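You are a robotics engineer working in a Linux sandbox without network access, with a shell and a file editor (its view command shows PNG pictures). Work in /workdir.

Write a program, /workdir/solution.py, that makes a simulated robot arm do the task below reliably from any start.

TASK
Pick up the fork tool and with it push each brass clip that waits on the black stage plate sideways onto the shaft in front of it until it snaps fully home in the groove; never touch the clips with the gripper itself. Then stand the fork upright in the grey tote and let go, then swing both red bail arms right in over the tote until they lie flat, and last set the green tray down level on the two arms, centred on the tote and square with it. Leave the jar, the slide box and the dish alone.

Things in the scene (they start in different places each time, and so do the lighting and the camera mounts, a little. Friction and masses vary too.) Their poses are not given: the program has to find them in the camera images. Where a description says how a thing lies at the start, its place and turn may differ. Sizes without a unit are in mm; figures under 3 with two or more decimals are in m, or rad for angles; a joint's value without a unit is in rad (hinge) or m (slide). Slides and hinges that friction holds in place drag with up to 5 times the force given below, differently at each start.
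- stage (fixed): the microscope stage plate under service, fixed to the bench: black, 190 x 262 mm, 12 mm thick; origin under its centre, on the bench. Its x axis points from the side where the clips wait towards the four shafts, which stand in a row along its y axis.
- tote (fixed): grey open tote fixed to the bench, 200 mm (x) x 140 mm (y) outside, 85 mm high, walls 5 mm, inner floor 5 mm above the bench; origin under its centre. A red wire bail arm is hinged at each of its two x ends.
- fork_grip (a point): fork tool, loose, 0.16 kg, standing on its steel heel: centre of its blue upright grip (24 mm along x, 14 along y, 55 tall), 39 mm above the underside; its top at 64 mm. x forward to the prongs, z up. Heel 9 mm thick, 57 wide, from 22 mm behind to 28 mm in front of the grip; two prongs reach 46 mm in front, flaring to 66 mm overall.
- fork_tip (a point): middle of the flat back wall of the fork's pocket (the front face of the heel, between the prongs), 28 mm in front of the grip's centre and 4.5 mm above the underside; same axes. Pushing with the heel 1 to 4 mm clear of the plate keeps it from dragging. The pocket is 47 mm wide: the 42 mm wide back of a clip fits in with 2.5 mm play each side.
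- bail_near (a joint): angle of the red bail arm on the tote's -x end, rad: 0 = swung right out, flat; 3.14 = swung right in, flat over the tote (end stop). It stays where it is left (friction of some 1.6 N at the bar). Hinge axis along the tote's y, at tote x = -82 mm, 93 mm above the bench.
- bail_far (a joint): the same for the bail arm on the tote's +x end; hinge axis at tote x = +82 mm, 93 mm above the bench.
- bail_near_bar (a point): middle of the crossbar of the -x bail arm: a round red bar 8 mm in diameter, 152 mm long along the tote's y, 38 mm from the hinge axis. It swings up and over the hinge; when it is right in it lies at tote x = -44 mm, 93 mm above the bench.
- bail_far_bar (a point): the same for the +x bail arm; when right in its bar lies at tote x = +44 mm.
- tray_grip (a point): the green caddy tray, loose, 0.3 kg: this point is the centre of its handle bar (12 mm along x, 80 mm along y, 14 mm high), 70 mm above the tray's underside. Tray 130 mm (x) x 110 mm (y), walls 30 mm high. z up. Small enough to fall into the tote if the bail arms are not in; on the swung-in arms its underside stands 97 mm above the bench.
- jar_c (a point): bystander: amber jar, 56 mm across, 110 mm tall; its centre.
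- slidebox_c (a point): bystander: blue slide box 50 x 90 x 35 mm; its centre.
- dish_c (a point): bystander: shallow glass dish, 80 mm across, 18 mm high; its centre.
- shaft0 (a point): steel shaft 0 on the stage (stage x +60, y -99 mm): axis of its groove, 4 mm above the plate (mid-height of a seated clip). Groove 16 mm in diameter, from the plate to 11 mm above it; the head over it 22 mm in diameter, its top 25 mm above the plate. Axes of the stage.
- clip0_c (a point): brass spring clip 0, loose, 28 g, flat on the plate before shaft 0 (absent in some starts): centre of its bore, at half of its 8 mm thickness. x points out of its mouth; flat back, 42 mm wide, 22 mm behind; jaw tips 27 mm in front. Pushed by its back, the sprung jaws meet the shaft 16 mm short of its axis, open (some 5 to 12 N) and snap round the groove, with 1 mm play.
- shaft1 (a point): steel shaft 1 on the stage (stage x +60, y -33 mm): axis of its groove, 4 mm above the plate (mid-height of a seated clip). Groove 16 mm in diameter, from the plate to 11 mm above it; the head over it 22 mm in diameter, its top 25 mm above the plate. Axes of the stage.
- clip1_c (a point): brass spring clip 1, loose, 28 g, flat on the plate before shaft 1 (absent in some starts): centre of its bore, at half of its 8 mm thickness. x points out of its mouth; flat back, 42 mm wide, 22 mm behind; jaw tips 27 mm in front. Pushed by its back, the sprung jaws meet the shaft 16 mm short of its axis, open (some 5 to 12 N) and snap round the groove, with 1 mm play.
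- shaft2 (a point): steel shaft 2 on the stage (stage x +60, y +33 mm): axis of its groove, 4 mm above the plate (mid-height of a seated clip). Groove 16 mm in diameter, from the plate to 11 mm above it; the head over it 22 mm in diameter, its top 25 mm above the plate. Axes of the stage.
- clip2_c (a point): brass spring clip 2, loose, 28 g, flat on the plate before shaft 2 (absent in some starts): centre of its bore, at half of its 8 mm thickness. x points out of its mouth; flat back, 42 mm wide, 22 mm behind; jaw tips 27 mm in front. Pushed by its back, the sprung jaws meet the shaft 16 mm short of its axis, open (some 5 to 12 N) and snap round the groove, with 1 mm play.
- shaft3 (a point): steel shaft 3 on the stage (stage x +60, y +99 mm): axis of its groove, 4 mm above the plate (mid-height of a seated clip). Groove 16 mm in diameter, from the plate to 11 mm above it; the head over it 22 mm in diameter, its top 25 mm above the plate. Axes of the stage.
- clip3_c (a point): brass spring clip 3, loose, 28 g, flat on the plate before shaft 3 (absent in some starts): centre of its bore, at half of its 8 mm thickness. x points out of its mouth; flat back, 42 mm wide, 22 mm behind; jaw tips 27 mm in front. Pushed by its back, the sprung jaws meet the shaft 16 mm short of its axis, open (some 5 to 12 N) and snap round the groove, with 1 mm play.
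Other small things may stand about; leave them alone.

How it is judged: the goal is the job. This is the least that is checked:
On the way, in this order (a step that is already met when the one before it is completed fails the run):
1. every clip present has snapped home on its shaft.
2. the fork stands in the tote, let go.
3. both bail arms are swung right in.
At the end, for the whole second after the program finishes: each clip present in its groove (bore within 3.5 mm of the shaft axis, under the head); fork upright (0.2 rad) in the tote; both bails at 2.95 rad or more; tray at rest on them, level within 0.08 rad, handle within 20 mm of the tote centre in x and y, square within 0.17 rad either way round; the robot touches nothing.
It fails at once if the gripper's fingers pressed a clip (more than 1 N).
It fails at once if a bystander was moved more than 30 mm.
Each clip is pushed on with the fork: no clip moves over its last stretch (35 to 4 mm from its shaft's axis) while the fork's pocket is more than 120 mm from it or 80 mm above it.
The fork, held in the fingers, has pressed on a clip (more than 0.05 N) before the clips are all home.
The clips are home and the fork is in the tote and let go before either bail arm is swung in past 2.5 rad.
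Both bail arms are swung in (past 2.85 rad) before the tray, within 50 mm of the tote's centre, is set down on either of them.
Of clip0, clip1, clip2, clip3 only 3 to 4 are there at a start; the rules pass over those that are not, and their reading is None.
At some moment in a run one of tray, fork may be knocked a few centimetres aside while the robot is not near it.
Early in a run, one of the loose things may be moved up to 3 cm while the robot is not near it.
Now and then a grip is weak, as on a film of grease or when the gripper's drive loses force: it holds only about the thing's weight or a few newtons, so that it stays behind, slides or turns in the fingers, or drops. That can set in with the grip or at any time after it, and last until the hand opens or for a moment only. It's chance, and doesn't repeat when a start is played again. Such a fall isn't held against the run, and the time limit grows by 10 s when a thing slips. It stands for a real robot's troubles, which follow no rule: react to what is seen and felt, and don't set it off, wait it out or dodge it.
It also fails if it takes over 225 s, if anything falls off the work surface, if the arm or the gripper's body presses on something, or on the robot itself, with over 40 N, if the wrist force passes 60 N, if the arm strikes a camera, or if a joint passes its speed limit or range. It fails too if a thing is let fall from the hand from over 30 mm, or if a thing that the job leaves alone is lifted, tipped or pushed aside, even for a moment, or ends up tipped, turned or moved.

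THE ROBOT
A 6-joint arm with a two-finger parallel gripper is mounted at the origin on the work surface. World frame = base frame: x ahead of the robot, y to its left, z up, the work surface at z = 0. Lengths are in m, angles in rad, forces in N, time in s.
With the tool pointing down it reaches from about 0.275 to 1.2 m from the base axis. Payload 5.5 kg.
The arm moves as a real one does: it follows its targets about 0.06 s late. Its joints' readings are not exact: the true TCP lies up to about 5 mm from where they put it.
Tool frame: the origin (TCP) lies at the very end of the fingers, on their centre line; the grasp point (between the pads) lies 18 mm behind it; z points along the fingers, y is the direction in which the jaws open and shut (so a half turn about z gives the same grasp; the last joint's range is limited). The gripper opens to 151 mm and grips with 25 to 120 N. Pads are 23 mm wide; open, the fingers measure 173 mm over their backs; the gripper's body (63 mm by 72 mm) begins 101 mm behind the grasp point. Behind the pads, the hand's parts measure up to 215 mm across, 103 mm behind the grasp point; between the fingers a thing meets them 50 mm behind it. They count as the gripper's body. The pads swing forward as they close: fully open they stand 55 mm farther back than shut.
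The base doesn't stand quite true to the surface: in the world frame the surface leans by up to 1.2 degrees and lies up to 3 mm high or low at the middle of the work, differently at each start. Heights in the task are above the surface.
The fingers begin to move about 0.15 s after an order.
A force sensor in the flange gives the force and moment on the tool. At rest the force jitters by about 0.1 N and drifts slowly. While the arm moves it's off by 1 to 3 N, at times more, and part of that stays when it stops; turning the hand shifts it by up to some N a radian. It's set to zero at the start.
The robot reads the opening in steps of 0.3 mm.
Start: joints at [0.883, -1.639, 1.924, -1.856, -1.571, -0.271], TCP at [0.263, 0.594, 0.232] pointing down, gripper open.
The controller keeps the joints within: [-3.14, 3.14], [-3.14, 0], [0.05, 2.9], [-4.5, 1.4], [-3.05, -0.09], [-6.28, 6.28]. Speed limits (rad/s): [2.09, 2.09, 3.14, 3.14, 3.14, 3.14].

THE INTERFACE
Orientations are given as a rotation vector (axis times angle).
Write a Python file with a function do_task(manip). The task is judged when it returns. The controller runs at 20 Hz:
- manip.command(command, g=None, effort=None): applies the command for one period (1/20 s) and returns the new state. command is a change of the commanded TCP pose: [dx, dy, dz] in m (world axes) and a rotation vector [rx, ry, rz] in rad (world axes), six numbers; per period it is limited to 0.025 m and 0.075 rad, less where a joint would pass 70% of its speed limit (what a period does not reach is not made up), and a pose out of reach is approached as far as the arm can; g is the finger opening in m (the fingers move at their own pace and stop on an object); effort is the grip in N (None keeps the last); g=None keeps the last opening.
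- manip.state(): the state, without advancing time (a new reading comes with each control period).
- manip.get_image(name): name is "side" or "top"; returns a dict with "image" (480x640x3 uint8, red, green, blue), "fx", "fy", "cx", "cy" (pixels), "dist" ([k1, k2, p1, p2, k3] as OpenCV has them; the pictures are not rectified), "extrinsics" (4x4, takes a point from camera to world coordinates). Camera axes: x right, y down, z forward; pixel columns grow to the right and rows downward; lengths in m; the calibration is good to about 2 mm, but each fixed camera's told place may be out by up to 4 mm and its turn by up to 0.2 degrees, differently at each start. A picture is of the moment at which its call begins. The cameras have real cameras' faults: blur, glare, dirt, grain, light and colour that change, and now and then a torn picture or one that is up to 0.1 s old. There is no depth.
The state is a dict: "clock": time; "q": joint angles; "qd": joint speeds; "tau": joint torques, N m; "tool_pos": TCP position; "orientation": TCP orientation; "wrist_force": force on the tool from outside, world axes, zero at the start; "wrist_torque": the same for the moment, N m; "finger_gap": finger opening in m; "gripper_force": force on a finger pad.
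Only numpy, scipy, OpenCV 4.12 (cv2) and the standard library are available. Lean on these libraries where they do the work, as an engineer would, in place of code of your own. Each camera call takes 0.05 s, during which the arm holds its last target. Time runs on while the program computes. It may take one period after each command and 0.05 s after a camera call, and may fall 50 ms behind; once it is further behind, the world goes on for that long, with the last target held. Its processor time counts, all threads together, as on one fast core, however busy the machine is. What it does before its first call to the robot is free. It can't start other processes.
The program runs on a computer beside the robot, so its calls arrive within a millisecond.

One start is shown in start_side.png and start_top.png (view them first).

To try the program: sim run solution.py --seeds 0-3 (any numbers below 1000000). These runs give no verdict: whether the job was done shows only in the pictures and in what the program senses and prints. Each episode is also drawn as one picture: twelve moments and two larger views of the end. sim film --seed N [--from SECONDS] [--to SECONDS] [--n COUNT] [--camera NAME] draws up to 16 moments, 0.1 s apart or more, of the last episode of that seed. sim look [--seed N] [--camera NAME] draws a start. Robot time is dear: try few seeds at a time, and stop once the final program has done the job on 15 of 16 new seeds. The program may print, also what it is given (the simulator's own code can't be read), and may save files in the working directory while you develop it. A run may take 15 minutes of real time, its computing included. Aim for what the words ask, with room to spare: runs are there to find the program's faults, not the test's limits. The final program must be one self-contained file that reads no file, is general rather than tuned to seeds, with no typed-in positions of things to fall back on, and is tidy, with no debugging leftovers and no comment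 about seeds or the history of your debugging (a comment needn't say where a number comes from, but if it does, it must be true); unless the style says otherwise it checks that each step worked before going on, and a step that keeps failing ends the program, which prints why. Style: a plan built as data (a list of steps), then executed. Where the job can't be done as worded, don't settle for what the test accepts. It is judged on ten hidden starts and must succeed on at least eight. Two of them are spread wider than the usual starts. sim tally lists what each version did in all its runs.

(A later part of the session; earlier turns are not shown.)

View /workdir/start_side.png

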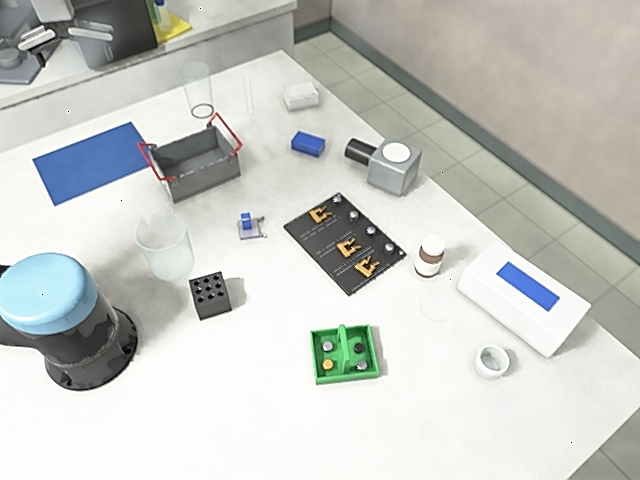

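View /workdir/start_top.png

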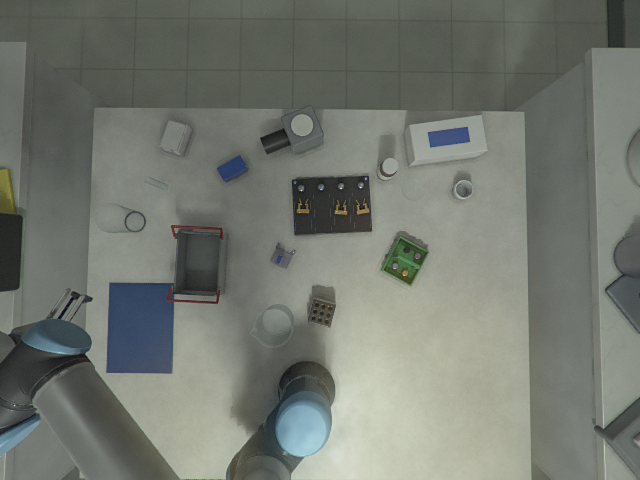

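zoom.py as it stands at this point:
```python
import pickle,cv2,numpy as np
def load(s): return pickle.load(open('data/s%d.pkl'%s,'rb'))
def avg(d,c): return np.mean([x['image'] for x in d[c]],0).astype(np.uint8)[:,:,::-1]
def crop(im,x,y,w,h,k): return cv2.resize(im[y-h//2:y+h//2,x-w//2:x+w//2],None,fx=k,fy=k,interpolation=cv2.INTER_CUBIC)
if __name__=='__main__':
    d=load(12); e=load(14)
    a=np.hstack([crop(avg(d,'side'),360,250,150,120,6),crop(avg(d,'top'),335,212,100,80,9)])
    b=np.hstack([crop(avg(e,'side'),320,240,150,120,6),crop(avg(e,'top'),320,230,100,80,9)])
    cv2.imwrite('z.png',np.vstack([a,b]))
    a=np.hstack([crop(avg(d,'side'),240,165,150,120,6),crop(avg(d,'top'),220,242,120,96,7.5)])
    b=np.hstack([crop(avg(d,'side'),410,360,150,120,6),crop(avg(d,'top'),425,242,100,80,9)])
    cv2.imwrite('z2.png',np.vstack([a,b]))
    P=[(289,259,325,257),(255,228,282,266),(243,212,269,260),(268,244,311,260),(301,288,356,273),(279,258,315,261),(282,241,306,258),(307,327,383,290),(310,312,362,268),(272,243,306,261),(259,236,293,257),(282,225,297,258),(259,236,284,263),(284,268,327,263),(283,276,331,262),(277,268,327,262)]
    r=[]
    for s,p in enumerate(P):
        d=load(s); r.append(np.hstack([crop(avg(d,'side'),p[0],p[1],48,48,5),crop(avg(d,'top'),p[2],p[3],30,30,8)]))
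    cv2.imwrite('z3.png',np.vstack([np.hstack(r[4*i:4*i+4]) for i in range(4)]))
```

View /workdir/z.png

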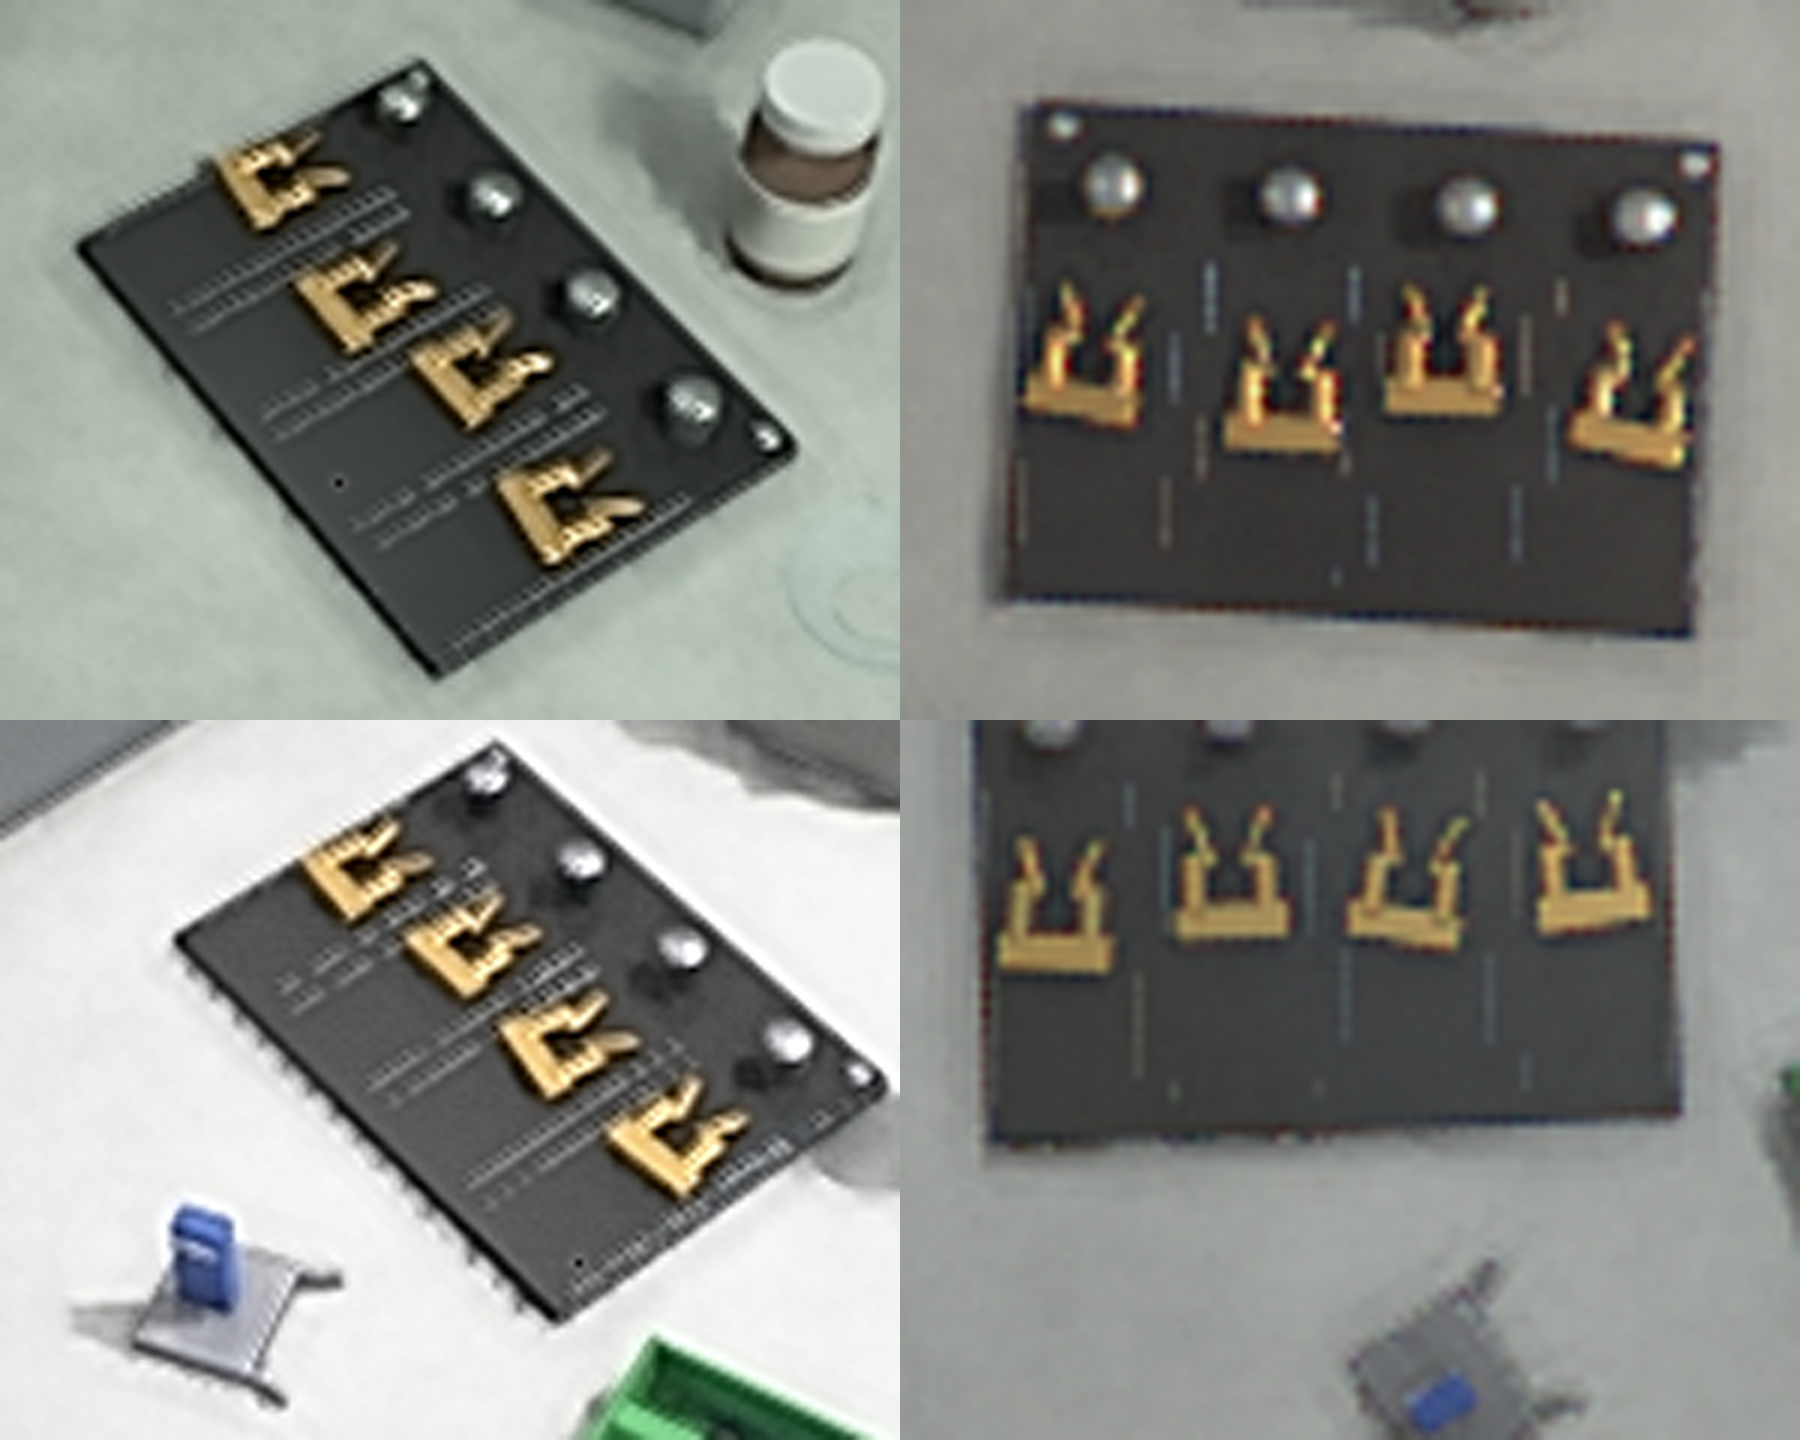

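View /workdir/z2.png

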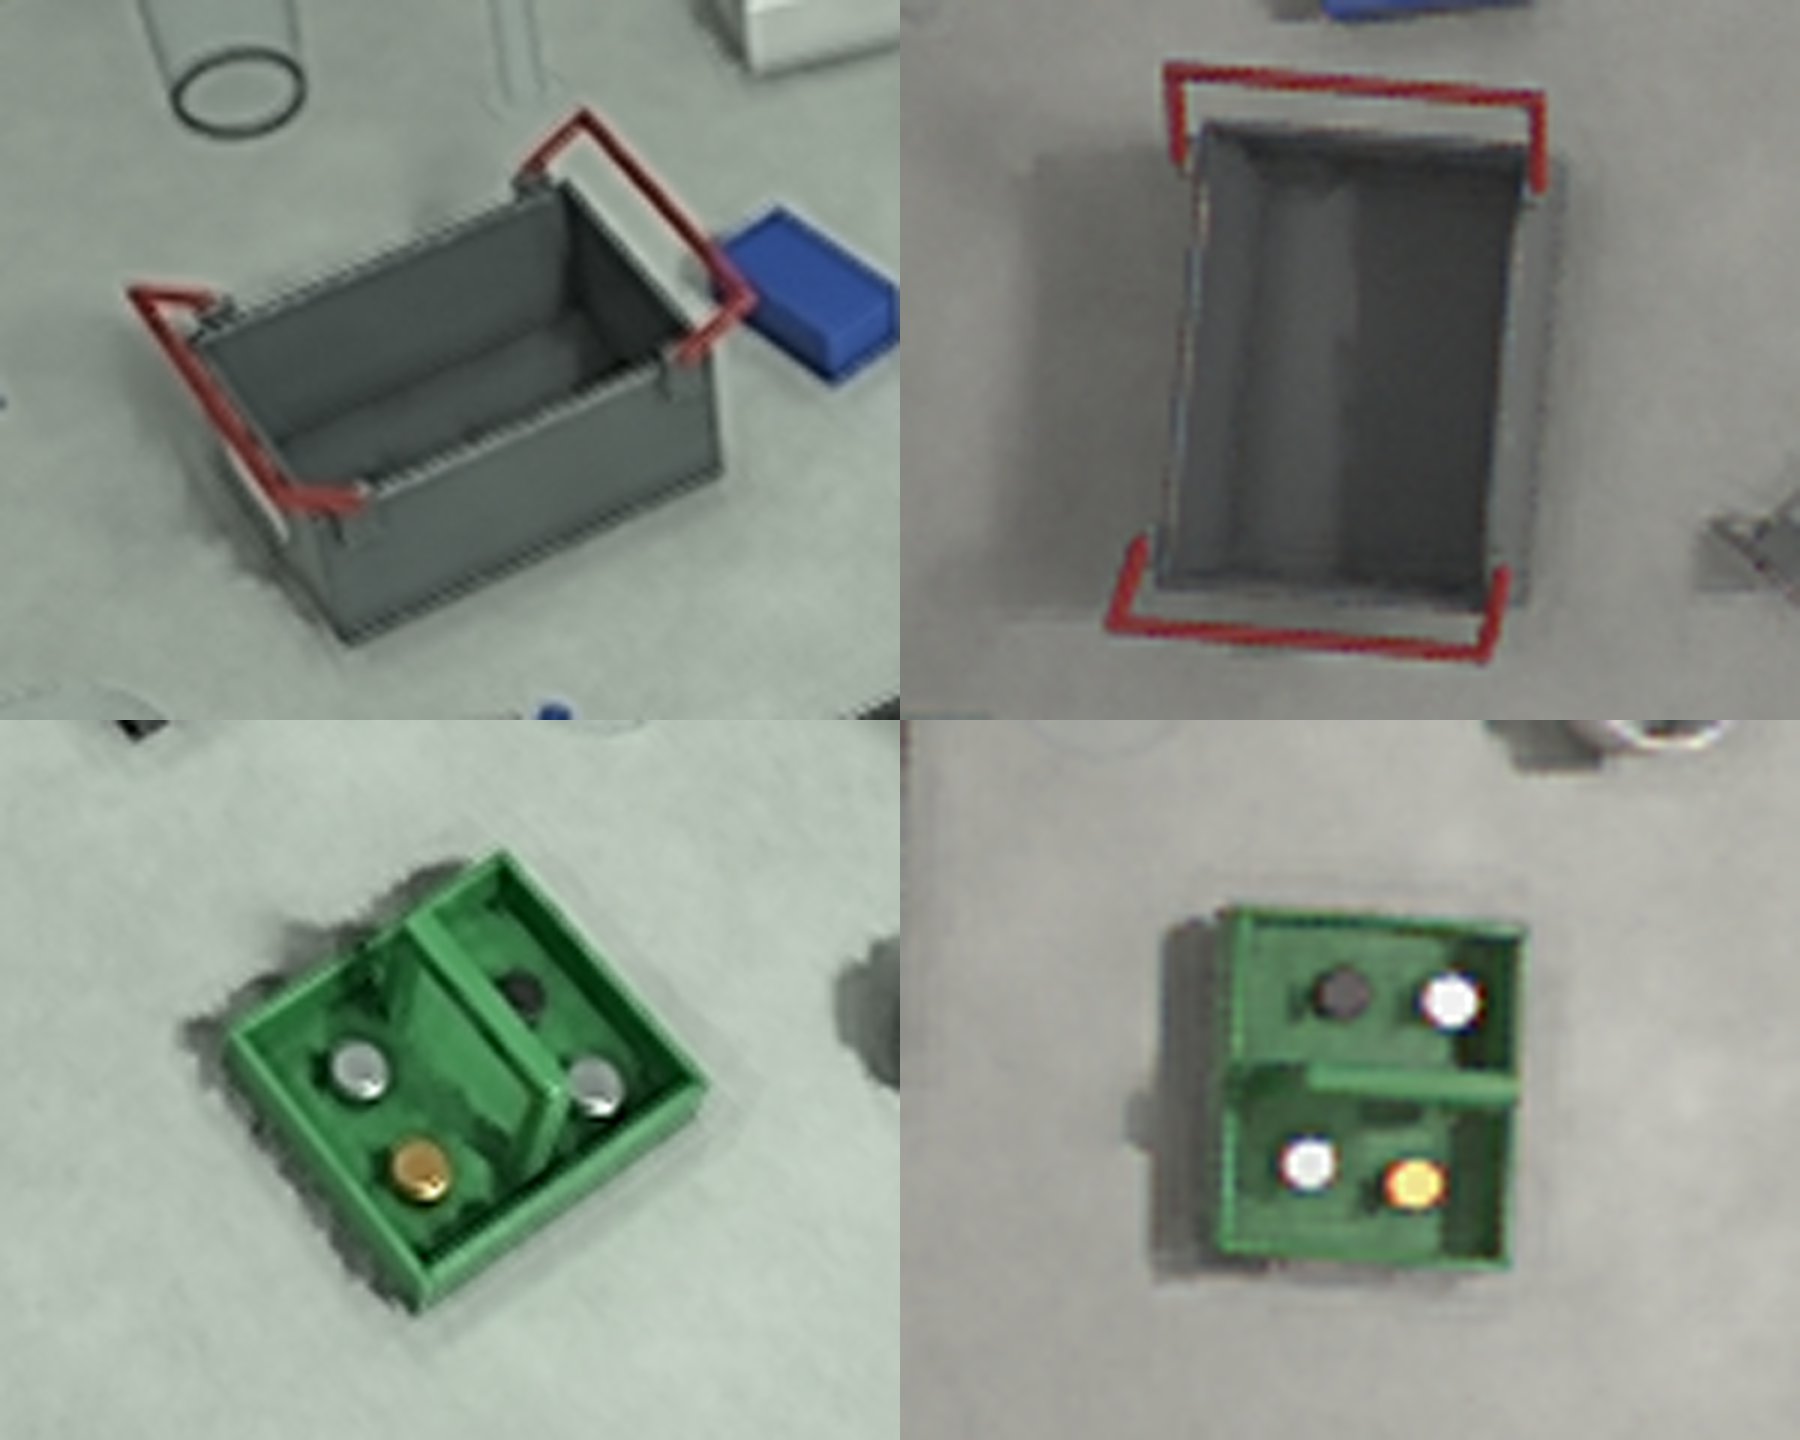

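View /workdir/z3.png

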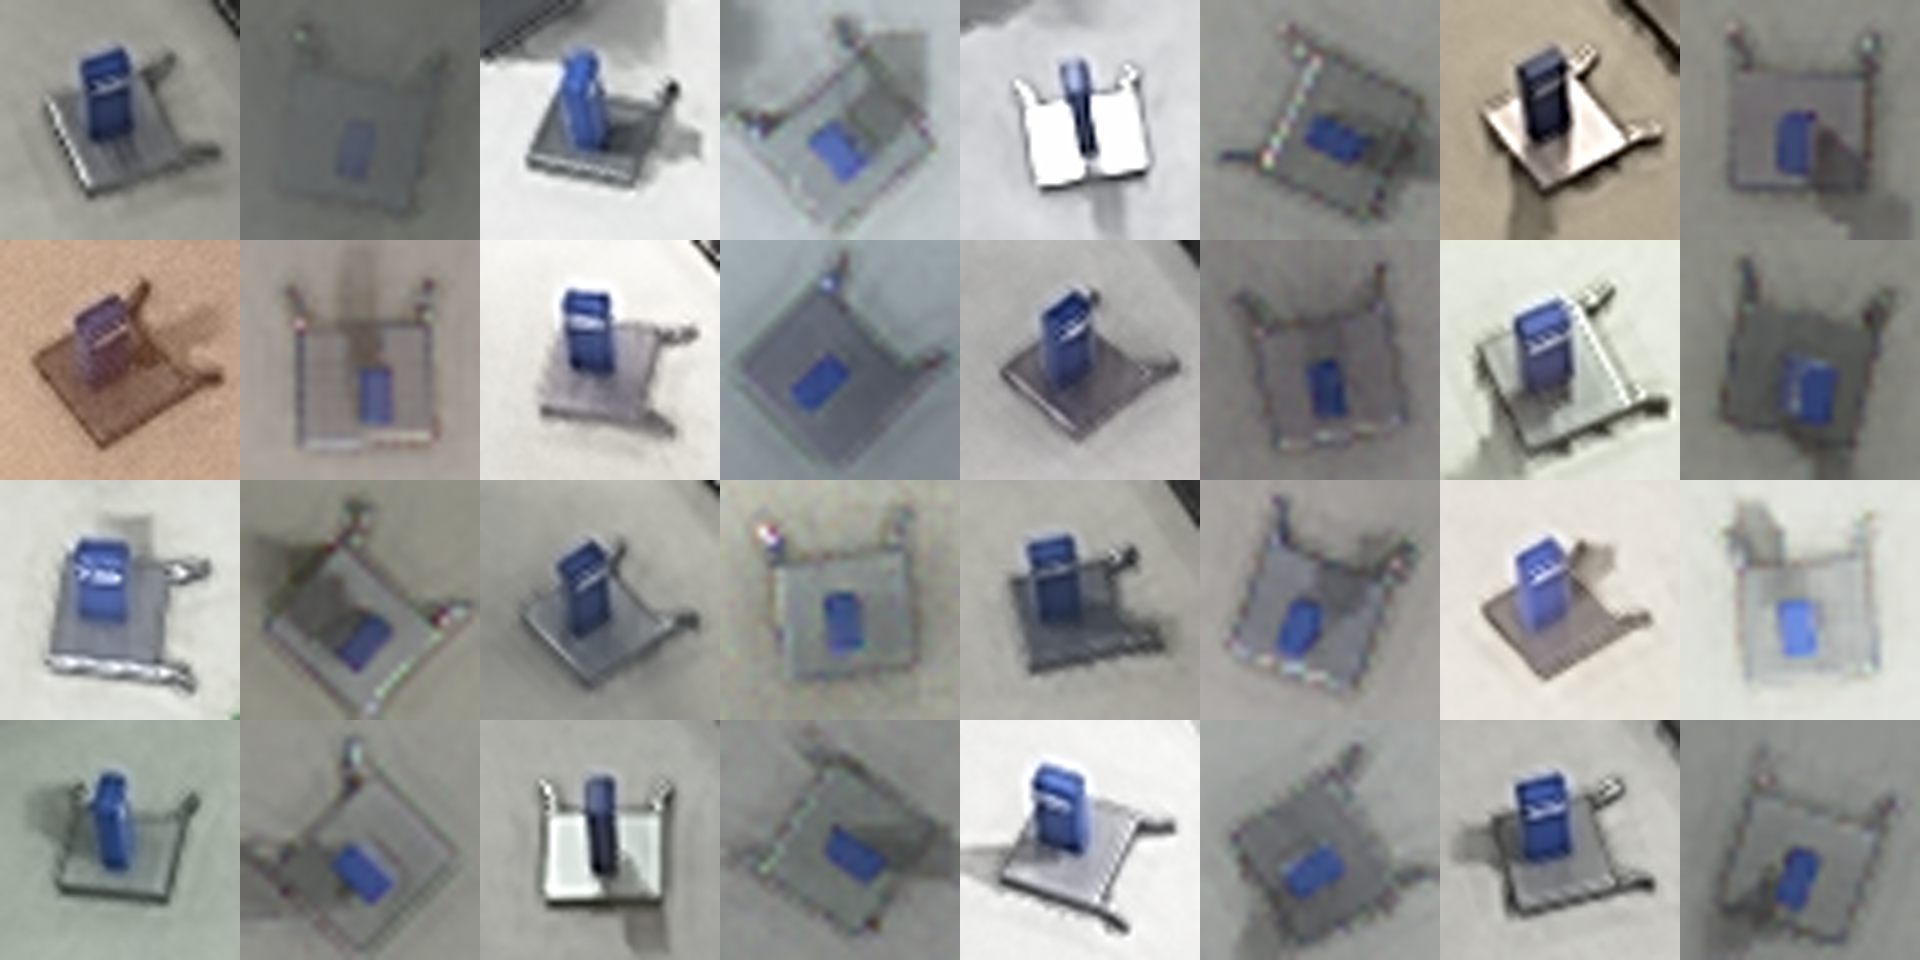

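```bash
cd /workdir; cat > chk.py <<'E'
from zoom import *
for s in (0,4,9):
    d=load(s)
    for c in ('side','top'):
        I=[x['image'].astype(float) for x in d[c]]
        print(s,c,[round(np.abs(I[i]-I[i+1]).mean(),1) for i in range(5)],np.ptp([x['extrinsics'] for x in d[c]],axis=0).max(),[round(i.mean()) for i in I])
def bp(x,u,v,z):
    K=np.array([[x['fx'],0,x['cx']],[0,x['fy'],x['cy']],[0,0,1]])
    n=cv2.undistortPoints(np.array([[[u,v]]],float),K,x['dist'])[0,0]
    T=x['extrinsics'];r=T[:3,:3]@[*n,1];return (T[:3,3]+r*(z-T[2,3])/r[2]).round(4)
x=load(12)['top'][0]
print('fork',bp(x,282,264.5,.064),'stage',bp(x,336,212.5,.012),'tray',bp(x,427,242,.03),'tote',bp(x,217,243,.085), 'jar',bp(x,355,159,.11))
E
python3 chk.py
cat > exp1.py <<'E'
import numpy as np, pickle
from scipy.spatial.transform import Rotation as R
def do_task(m):
    log=[];ims=[]
    s=m.state(); P=s['tool_pos'].copy(); Q=R.from_rotvec(s['orientation'])
    def step(dp=np.zeros(3),dr=np.zeros(3),g=None,e=None):
        nonlocal P,Q
        s=m.command(np.r_[dp,dr],g,e); P=P+dp; Q=R.from_rotvec(dr)*Q
        log.append(dict(s,cmd=P.copy())); return s
    def move(p,yaw,v=.35):
        Qt=R.from_euler('z',yaw)*R.from_euler('x',np.pi)
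        d=np.array(p)-P; r=(Qt*Q.inv()).as_rotvec()
        n=int(max(np.linalg.norm(d)/v,np.linalg.norm(r)/1.1)*1.57*20)+6
        u=(1-np.cos(np.linspace(0,np.pi,n+1)))/2
        for k in np.diff(u): step(d*k,r*k)
        for i in range(6): s=step()
        print(round(s['clock'],2),p,(s['tool_pos']-P).round(5),s['wrist_force'].round(2),s['q'].round(2))
    def snap(): ims.append((m.state(),m.get_image('side'),m.get_image('top')))
    step(g=.045)
    move([.40,.09,.2],.0); snap()
    move([.40,.09,.11],.0); snap()
    move([.6,0,.1],0); snap()
    move([.45,.3,.16],0); snap()
    move([.48,-.3,.13],0); snap()
    move([.33,-.35,.13],np.pi/2-.5); snap()
    for i in range(25): s=step(g=.014)
    snap()
    for i in range(15): s=step(g=0)
    snap()
    move([.33,-.35,.015],np.pi/2-.5)
    f0=m.state()['wrist_force']
    for i in range(80):
        s=step(np.array([0,0,-.0004]))
        if (s['wrist_force']-f0)[2]>4: break
    for i in range(8): s=step()
    for i in range(8): s=step(np.array([0,0,.0002]))
    for l in log[-24:]: print((l['cmd'][2]*1e3).round(2),(l['tool_pos'][2]*1e3).round(2),(l['wrist_force']-f0).round(2))
    pickle.dump((log,ims),open('/workdir/data/exp1.pkl','wb'))
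E
time sim run exp1.py --seeds 12; ls pics
```

```text
0 side [np.float64(0.4), np.float64(0.4), np.float64(0.4), np.float64(0.4), np.float64(0.4)] 0.0 [142, 142, 142, 142, 142, 142]
0 top [np.float64(1.4), np.float64(1.4), np.float64(1.4), np.float64(1.4), np.float64(1.4)] 0.0 [113, 113, 113, 113, 113, 113]
4 side [np.float64(10.8), np.float64(10.8), np.float64(10.8), np.float64(10.8), np.float64(10.8)] 0.0 [113, 112, 112, 112, 113, 113]
4 top [np.float64(3.6), np.float64(3.5), np.float64(3.5), np.float64(3.6), np.float64(3.5)] 0.0 [110, 110, 110, 111, 111, 111]
9 side [np.float64(1.2), np.float64(1.2), np.float64(1.2), np.float64(1.2), np.float64(1.2)] 0.0 [146, 146, 146, 146, 146, 146]
9 top [np.float64(7.4), np.float64(7.4), np.float64(7.4), np.float64(7.4), np.float64(7.4)] 0.0 [161, 161, 161, 161, 161, 161]
fork [0.4389 0.076  0.064 ] stage [ 0.6149 -0.1006  0.012 ] tray [ 0.5155 -0.4055  0.03  ] tote [0.5057 0.2801 0.085 ] jar [ 0.7736 -0.1543  0.11  ]
seed 12: ran (21.0 s)
  peaks (forces smoothed over 0.04 s; joint_speed as a share of its limit): {'wrist_N': 29.34, 'joint_speed': 0.38}
  printed:
    2.95 [0.4, 0.09, 0.2] [ 0.e+00 -1.e-05 -0.e+00] [ 0.07  3.07 -0.23] [-0.22 -2.1   2.29 -1.77 -1.57 -0.22]
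    4.05 [0.4, 0.09, 0.11] [-0. -0. -0.] [-0.64  2.74 -0.27] [-0.22 -2.04  2.43 -1.96 -1.57 -0.22]
    5.7 [0.6, 0, 0.1] [ 0.e+00 -1.e-05 -1.e-05] [-0.11  2.39  0.01] [-0.29 -1.63  2.17 -2.11 -1.57 -0.29]
    7.9 [0.45, 0.3, 0.16] [-1.e-05  1.e-05 -0.e+00] [0.25 1.47 0.02] [ 0.26 -1.79  2.19 -1.96 -1.57  0.26]
    11.25 [0.48, -0.3, 0.13] [ 0. -0. -0.] [-0.67  2.03 -0.02] [-0.87 -1.72  2.19 -2.04 -1.57 -0.87]
    13.45 [0.33, -0.35, 0.13] [-0. -0. -0.] [-0.66  1.14  0.33] [-1.18 -1.89  2.31 -1.99 -1.57 -2.26]
    16.85 [0.33, -0.35, 0.015] [-0.e+00  1.e-05 -2.e-05] [-0.83  0.49  0.65] [-1.18 -1.75  2.45 -2.28 -1.57 -2.26]
    1.4 1.82 [-1.03 -0.37  0.13]
    1.0 1.42 [-0.57 -0.59  0.28]
    0.6 1.02 [-0.12 -0.81 -0.18]
    0.2 0.62 [ 0.48 -0.66  0.6 ]
    -0.2 0.22 [-0.2   0.01  0.42]
    -0.6 -0.18 [ 0.45 -0.07  0.27]
    -1.0 -0.58 [ 0.71 -0.11  0.57]
    -1.4 -0.82 [-0.97  5.88 16.11]
    -1.4 -0.9 [-4.13 13.29 30.37]
    -1.4 -0.87 [-4.   12.29 27.63]
    -1.4 -0.86 [-3.88 11.55 26.04]
    -1.4 -0.86 [-3.83 11.44 25.54]
    -1.4 -0.86 [-3.88 11.16 25.27]
    -1.4 -0.86 [-3.62 10.98 25.57]
    -1.4 -0.86 [-3.79 11.15 25.41]
    -1.4 -0.86 [-3.94 11.1  25.56]
    -1.2 -0.84 [-3.15  9.91 21.84]
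    -1.0 -0.78 [-1.58  5.73 13.16]
    -0.8 -0.71 [-0.51  3.16  7.13]
    -0.6 -0.63 [-0.31  1.1   2.95]
    -0.4 -0.54 [ 0.17 -0.46  0.41]
    -0.2 -0.38 [ 0.2  -0.03  0.26]
    0.0 -0.2 [ 0.27 -0.31  0.29]
    0.2 -0.01 [ 0.36 -0.11  0.01]
seed 12 drawn, picture: /workdir/pics/film_17_12.png
1 run
film_17_12.png

real	1m0.144s
user	0m0.045s
sys	0m0.026s
```

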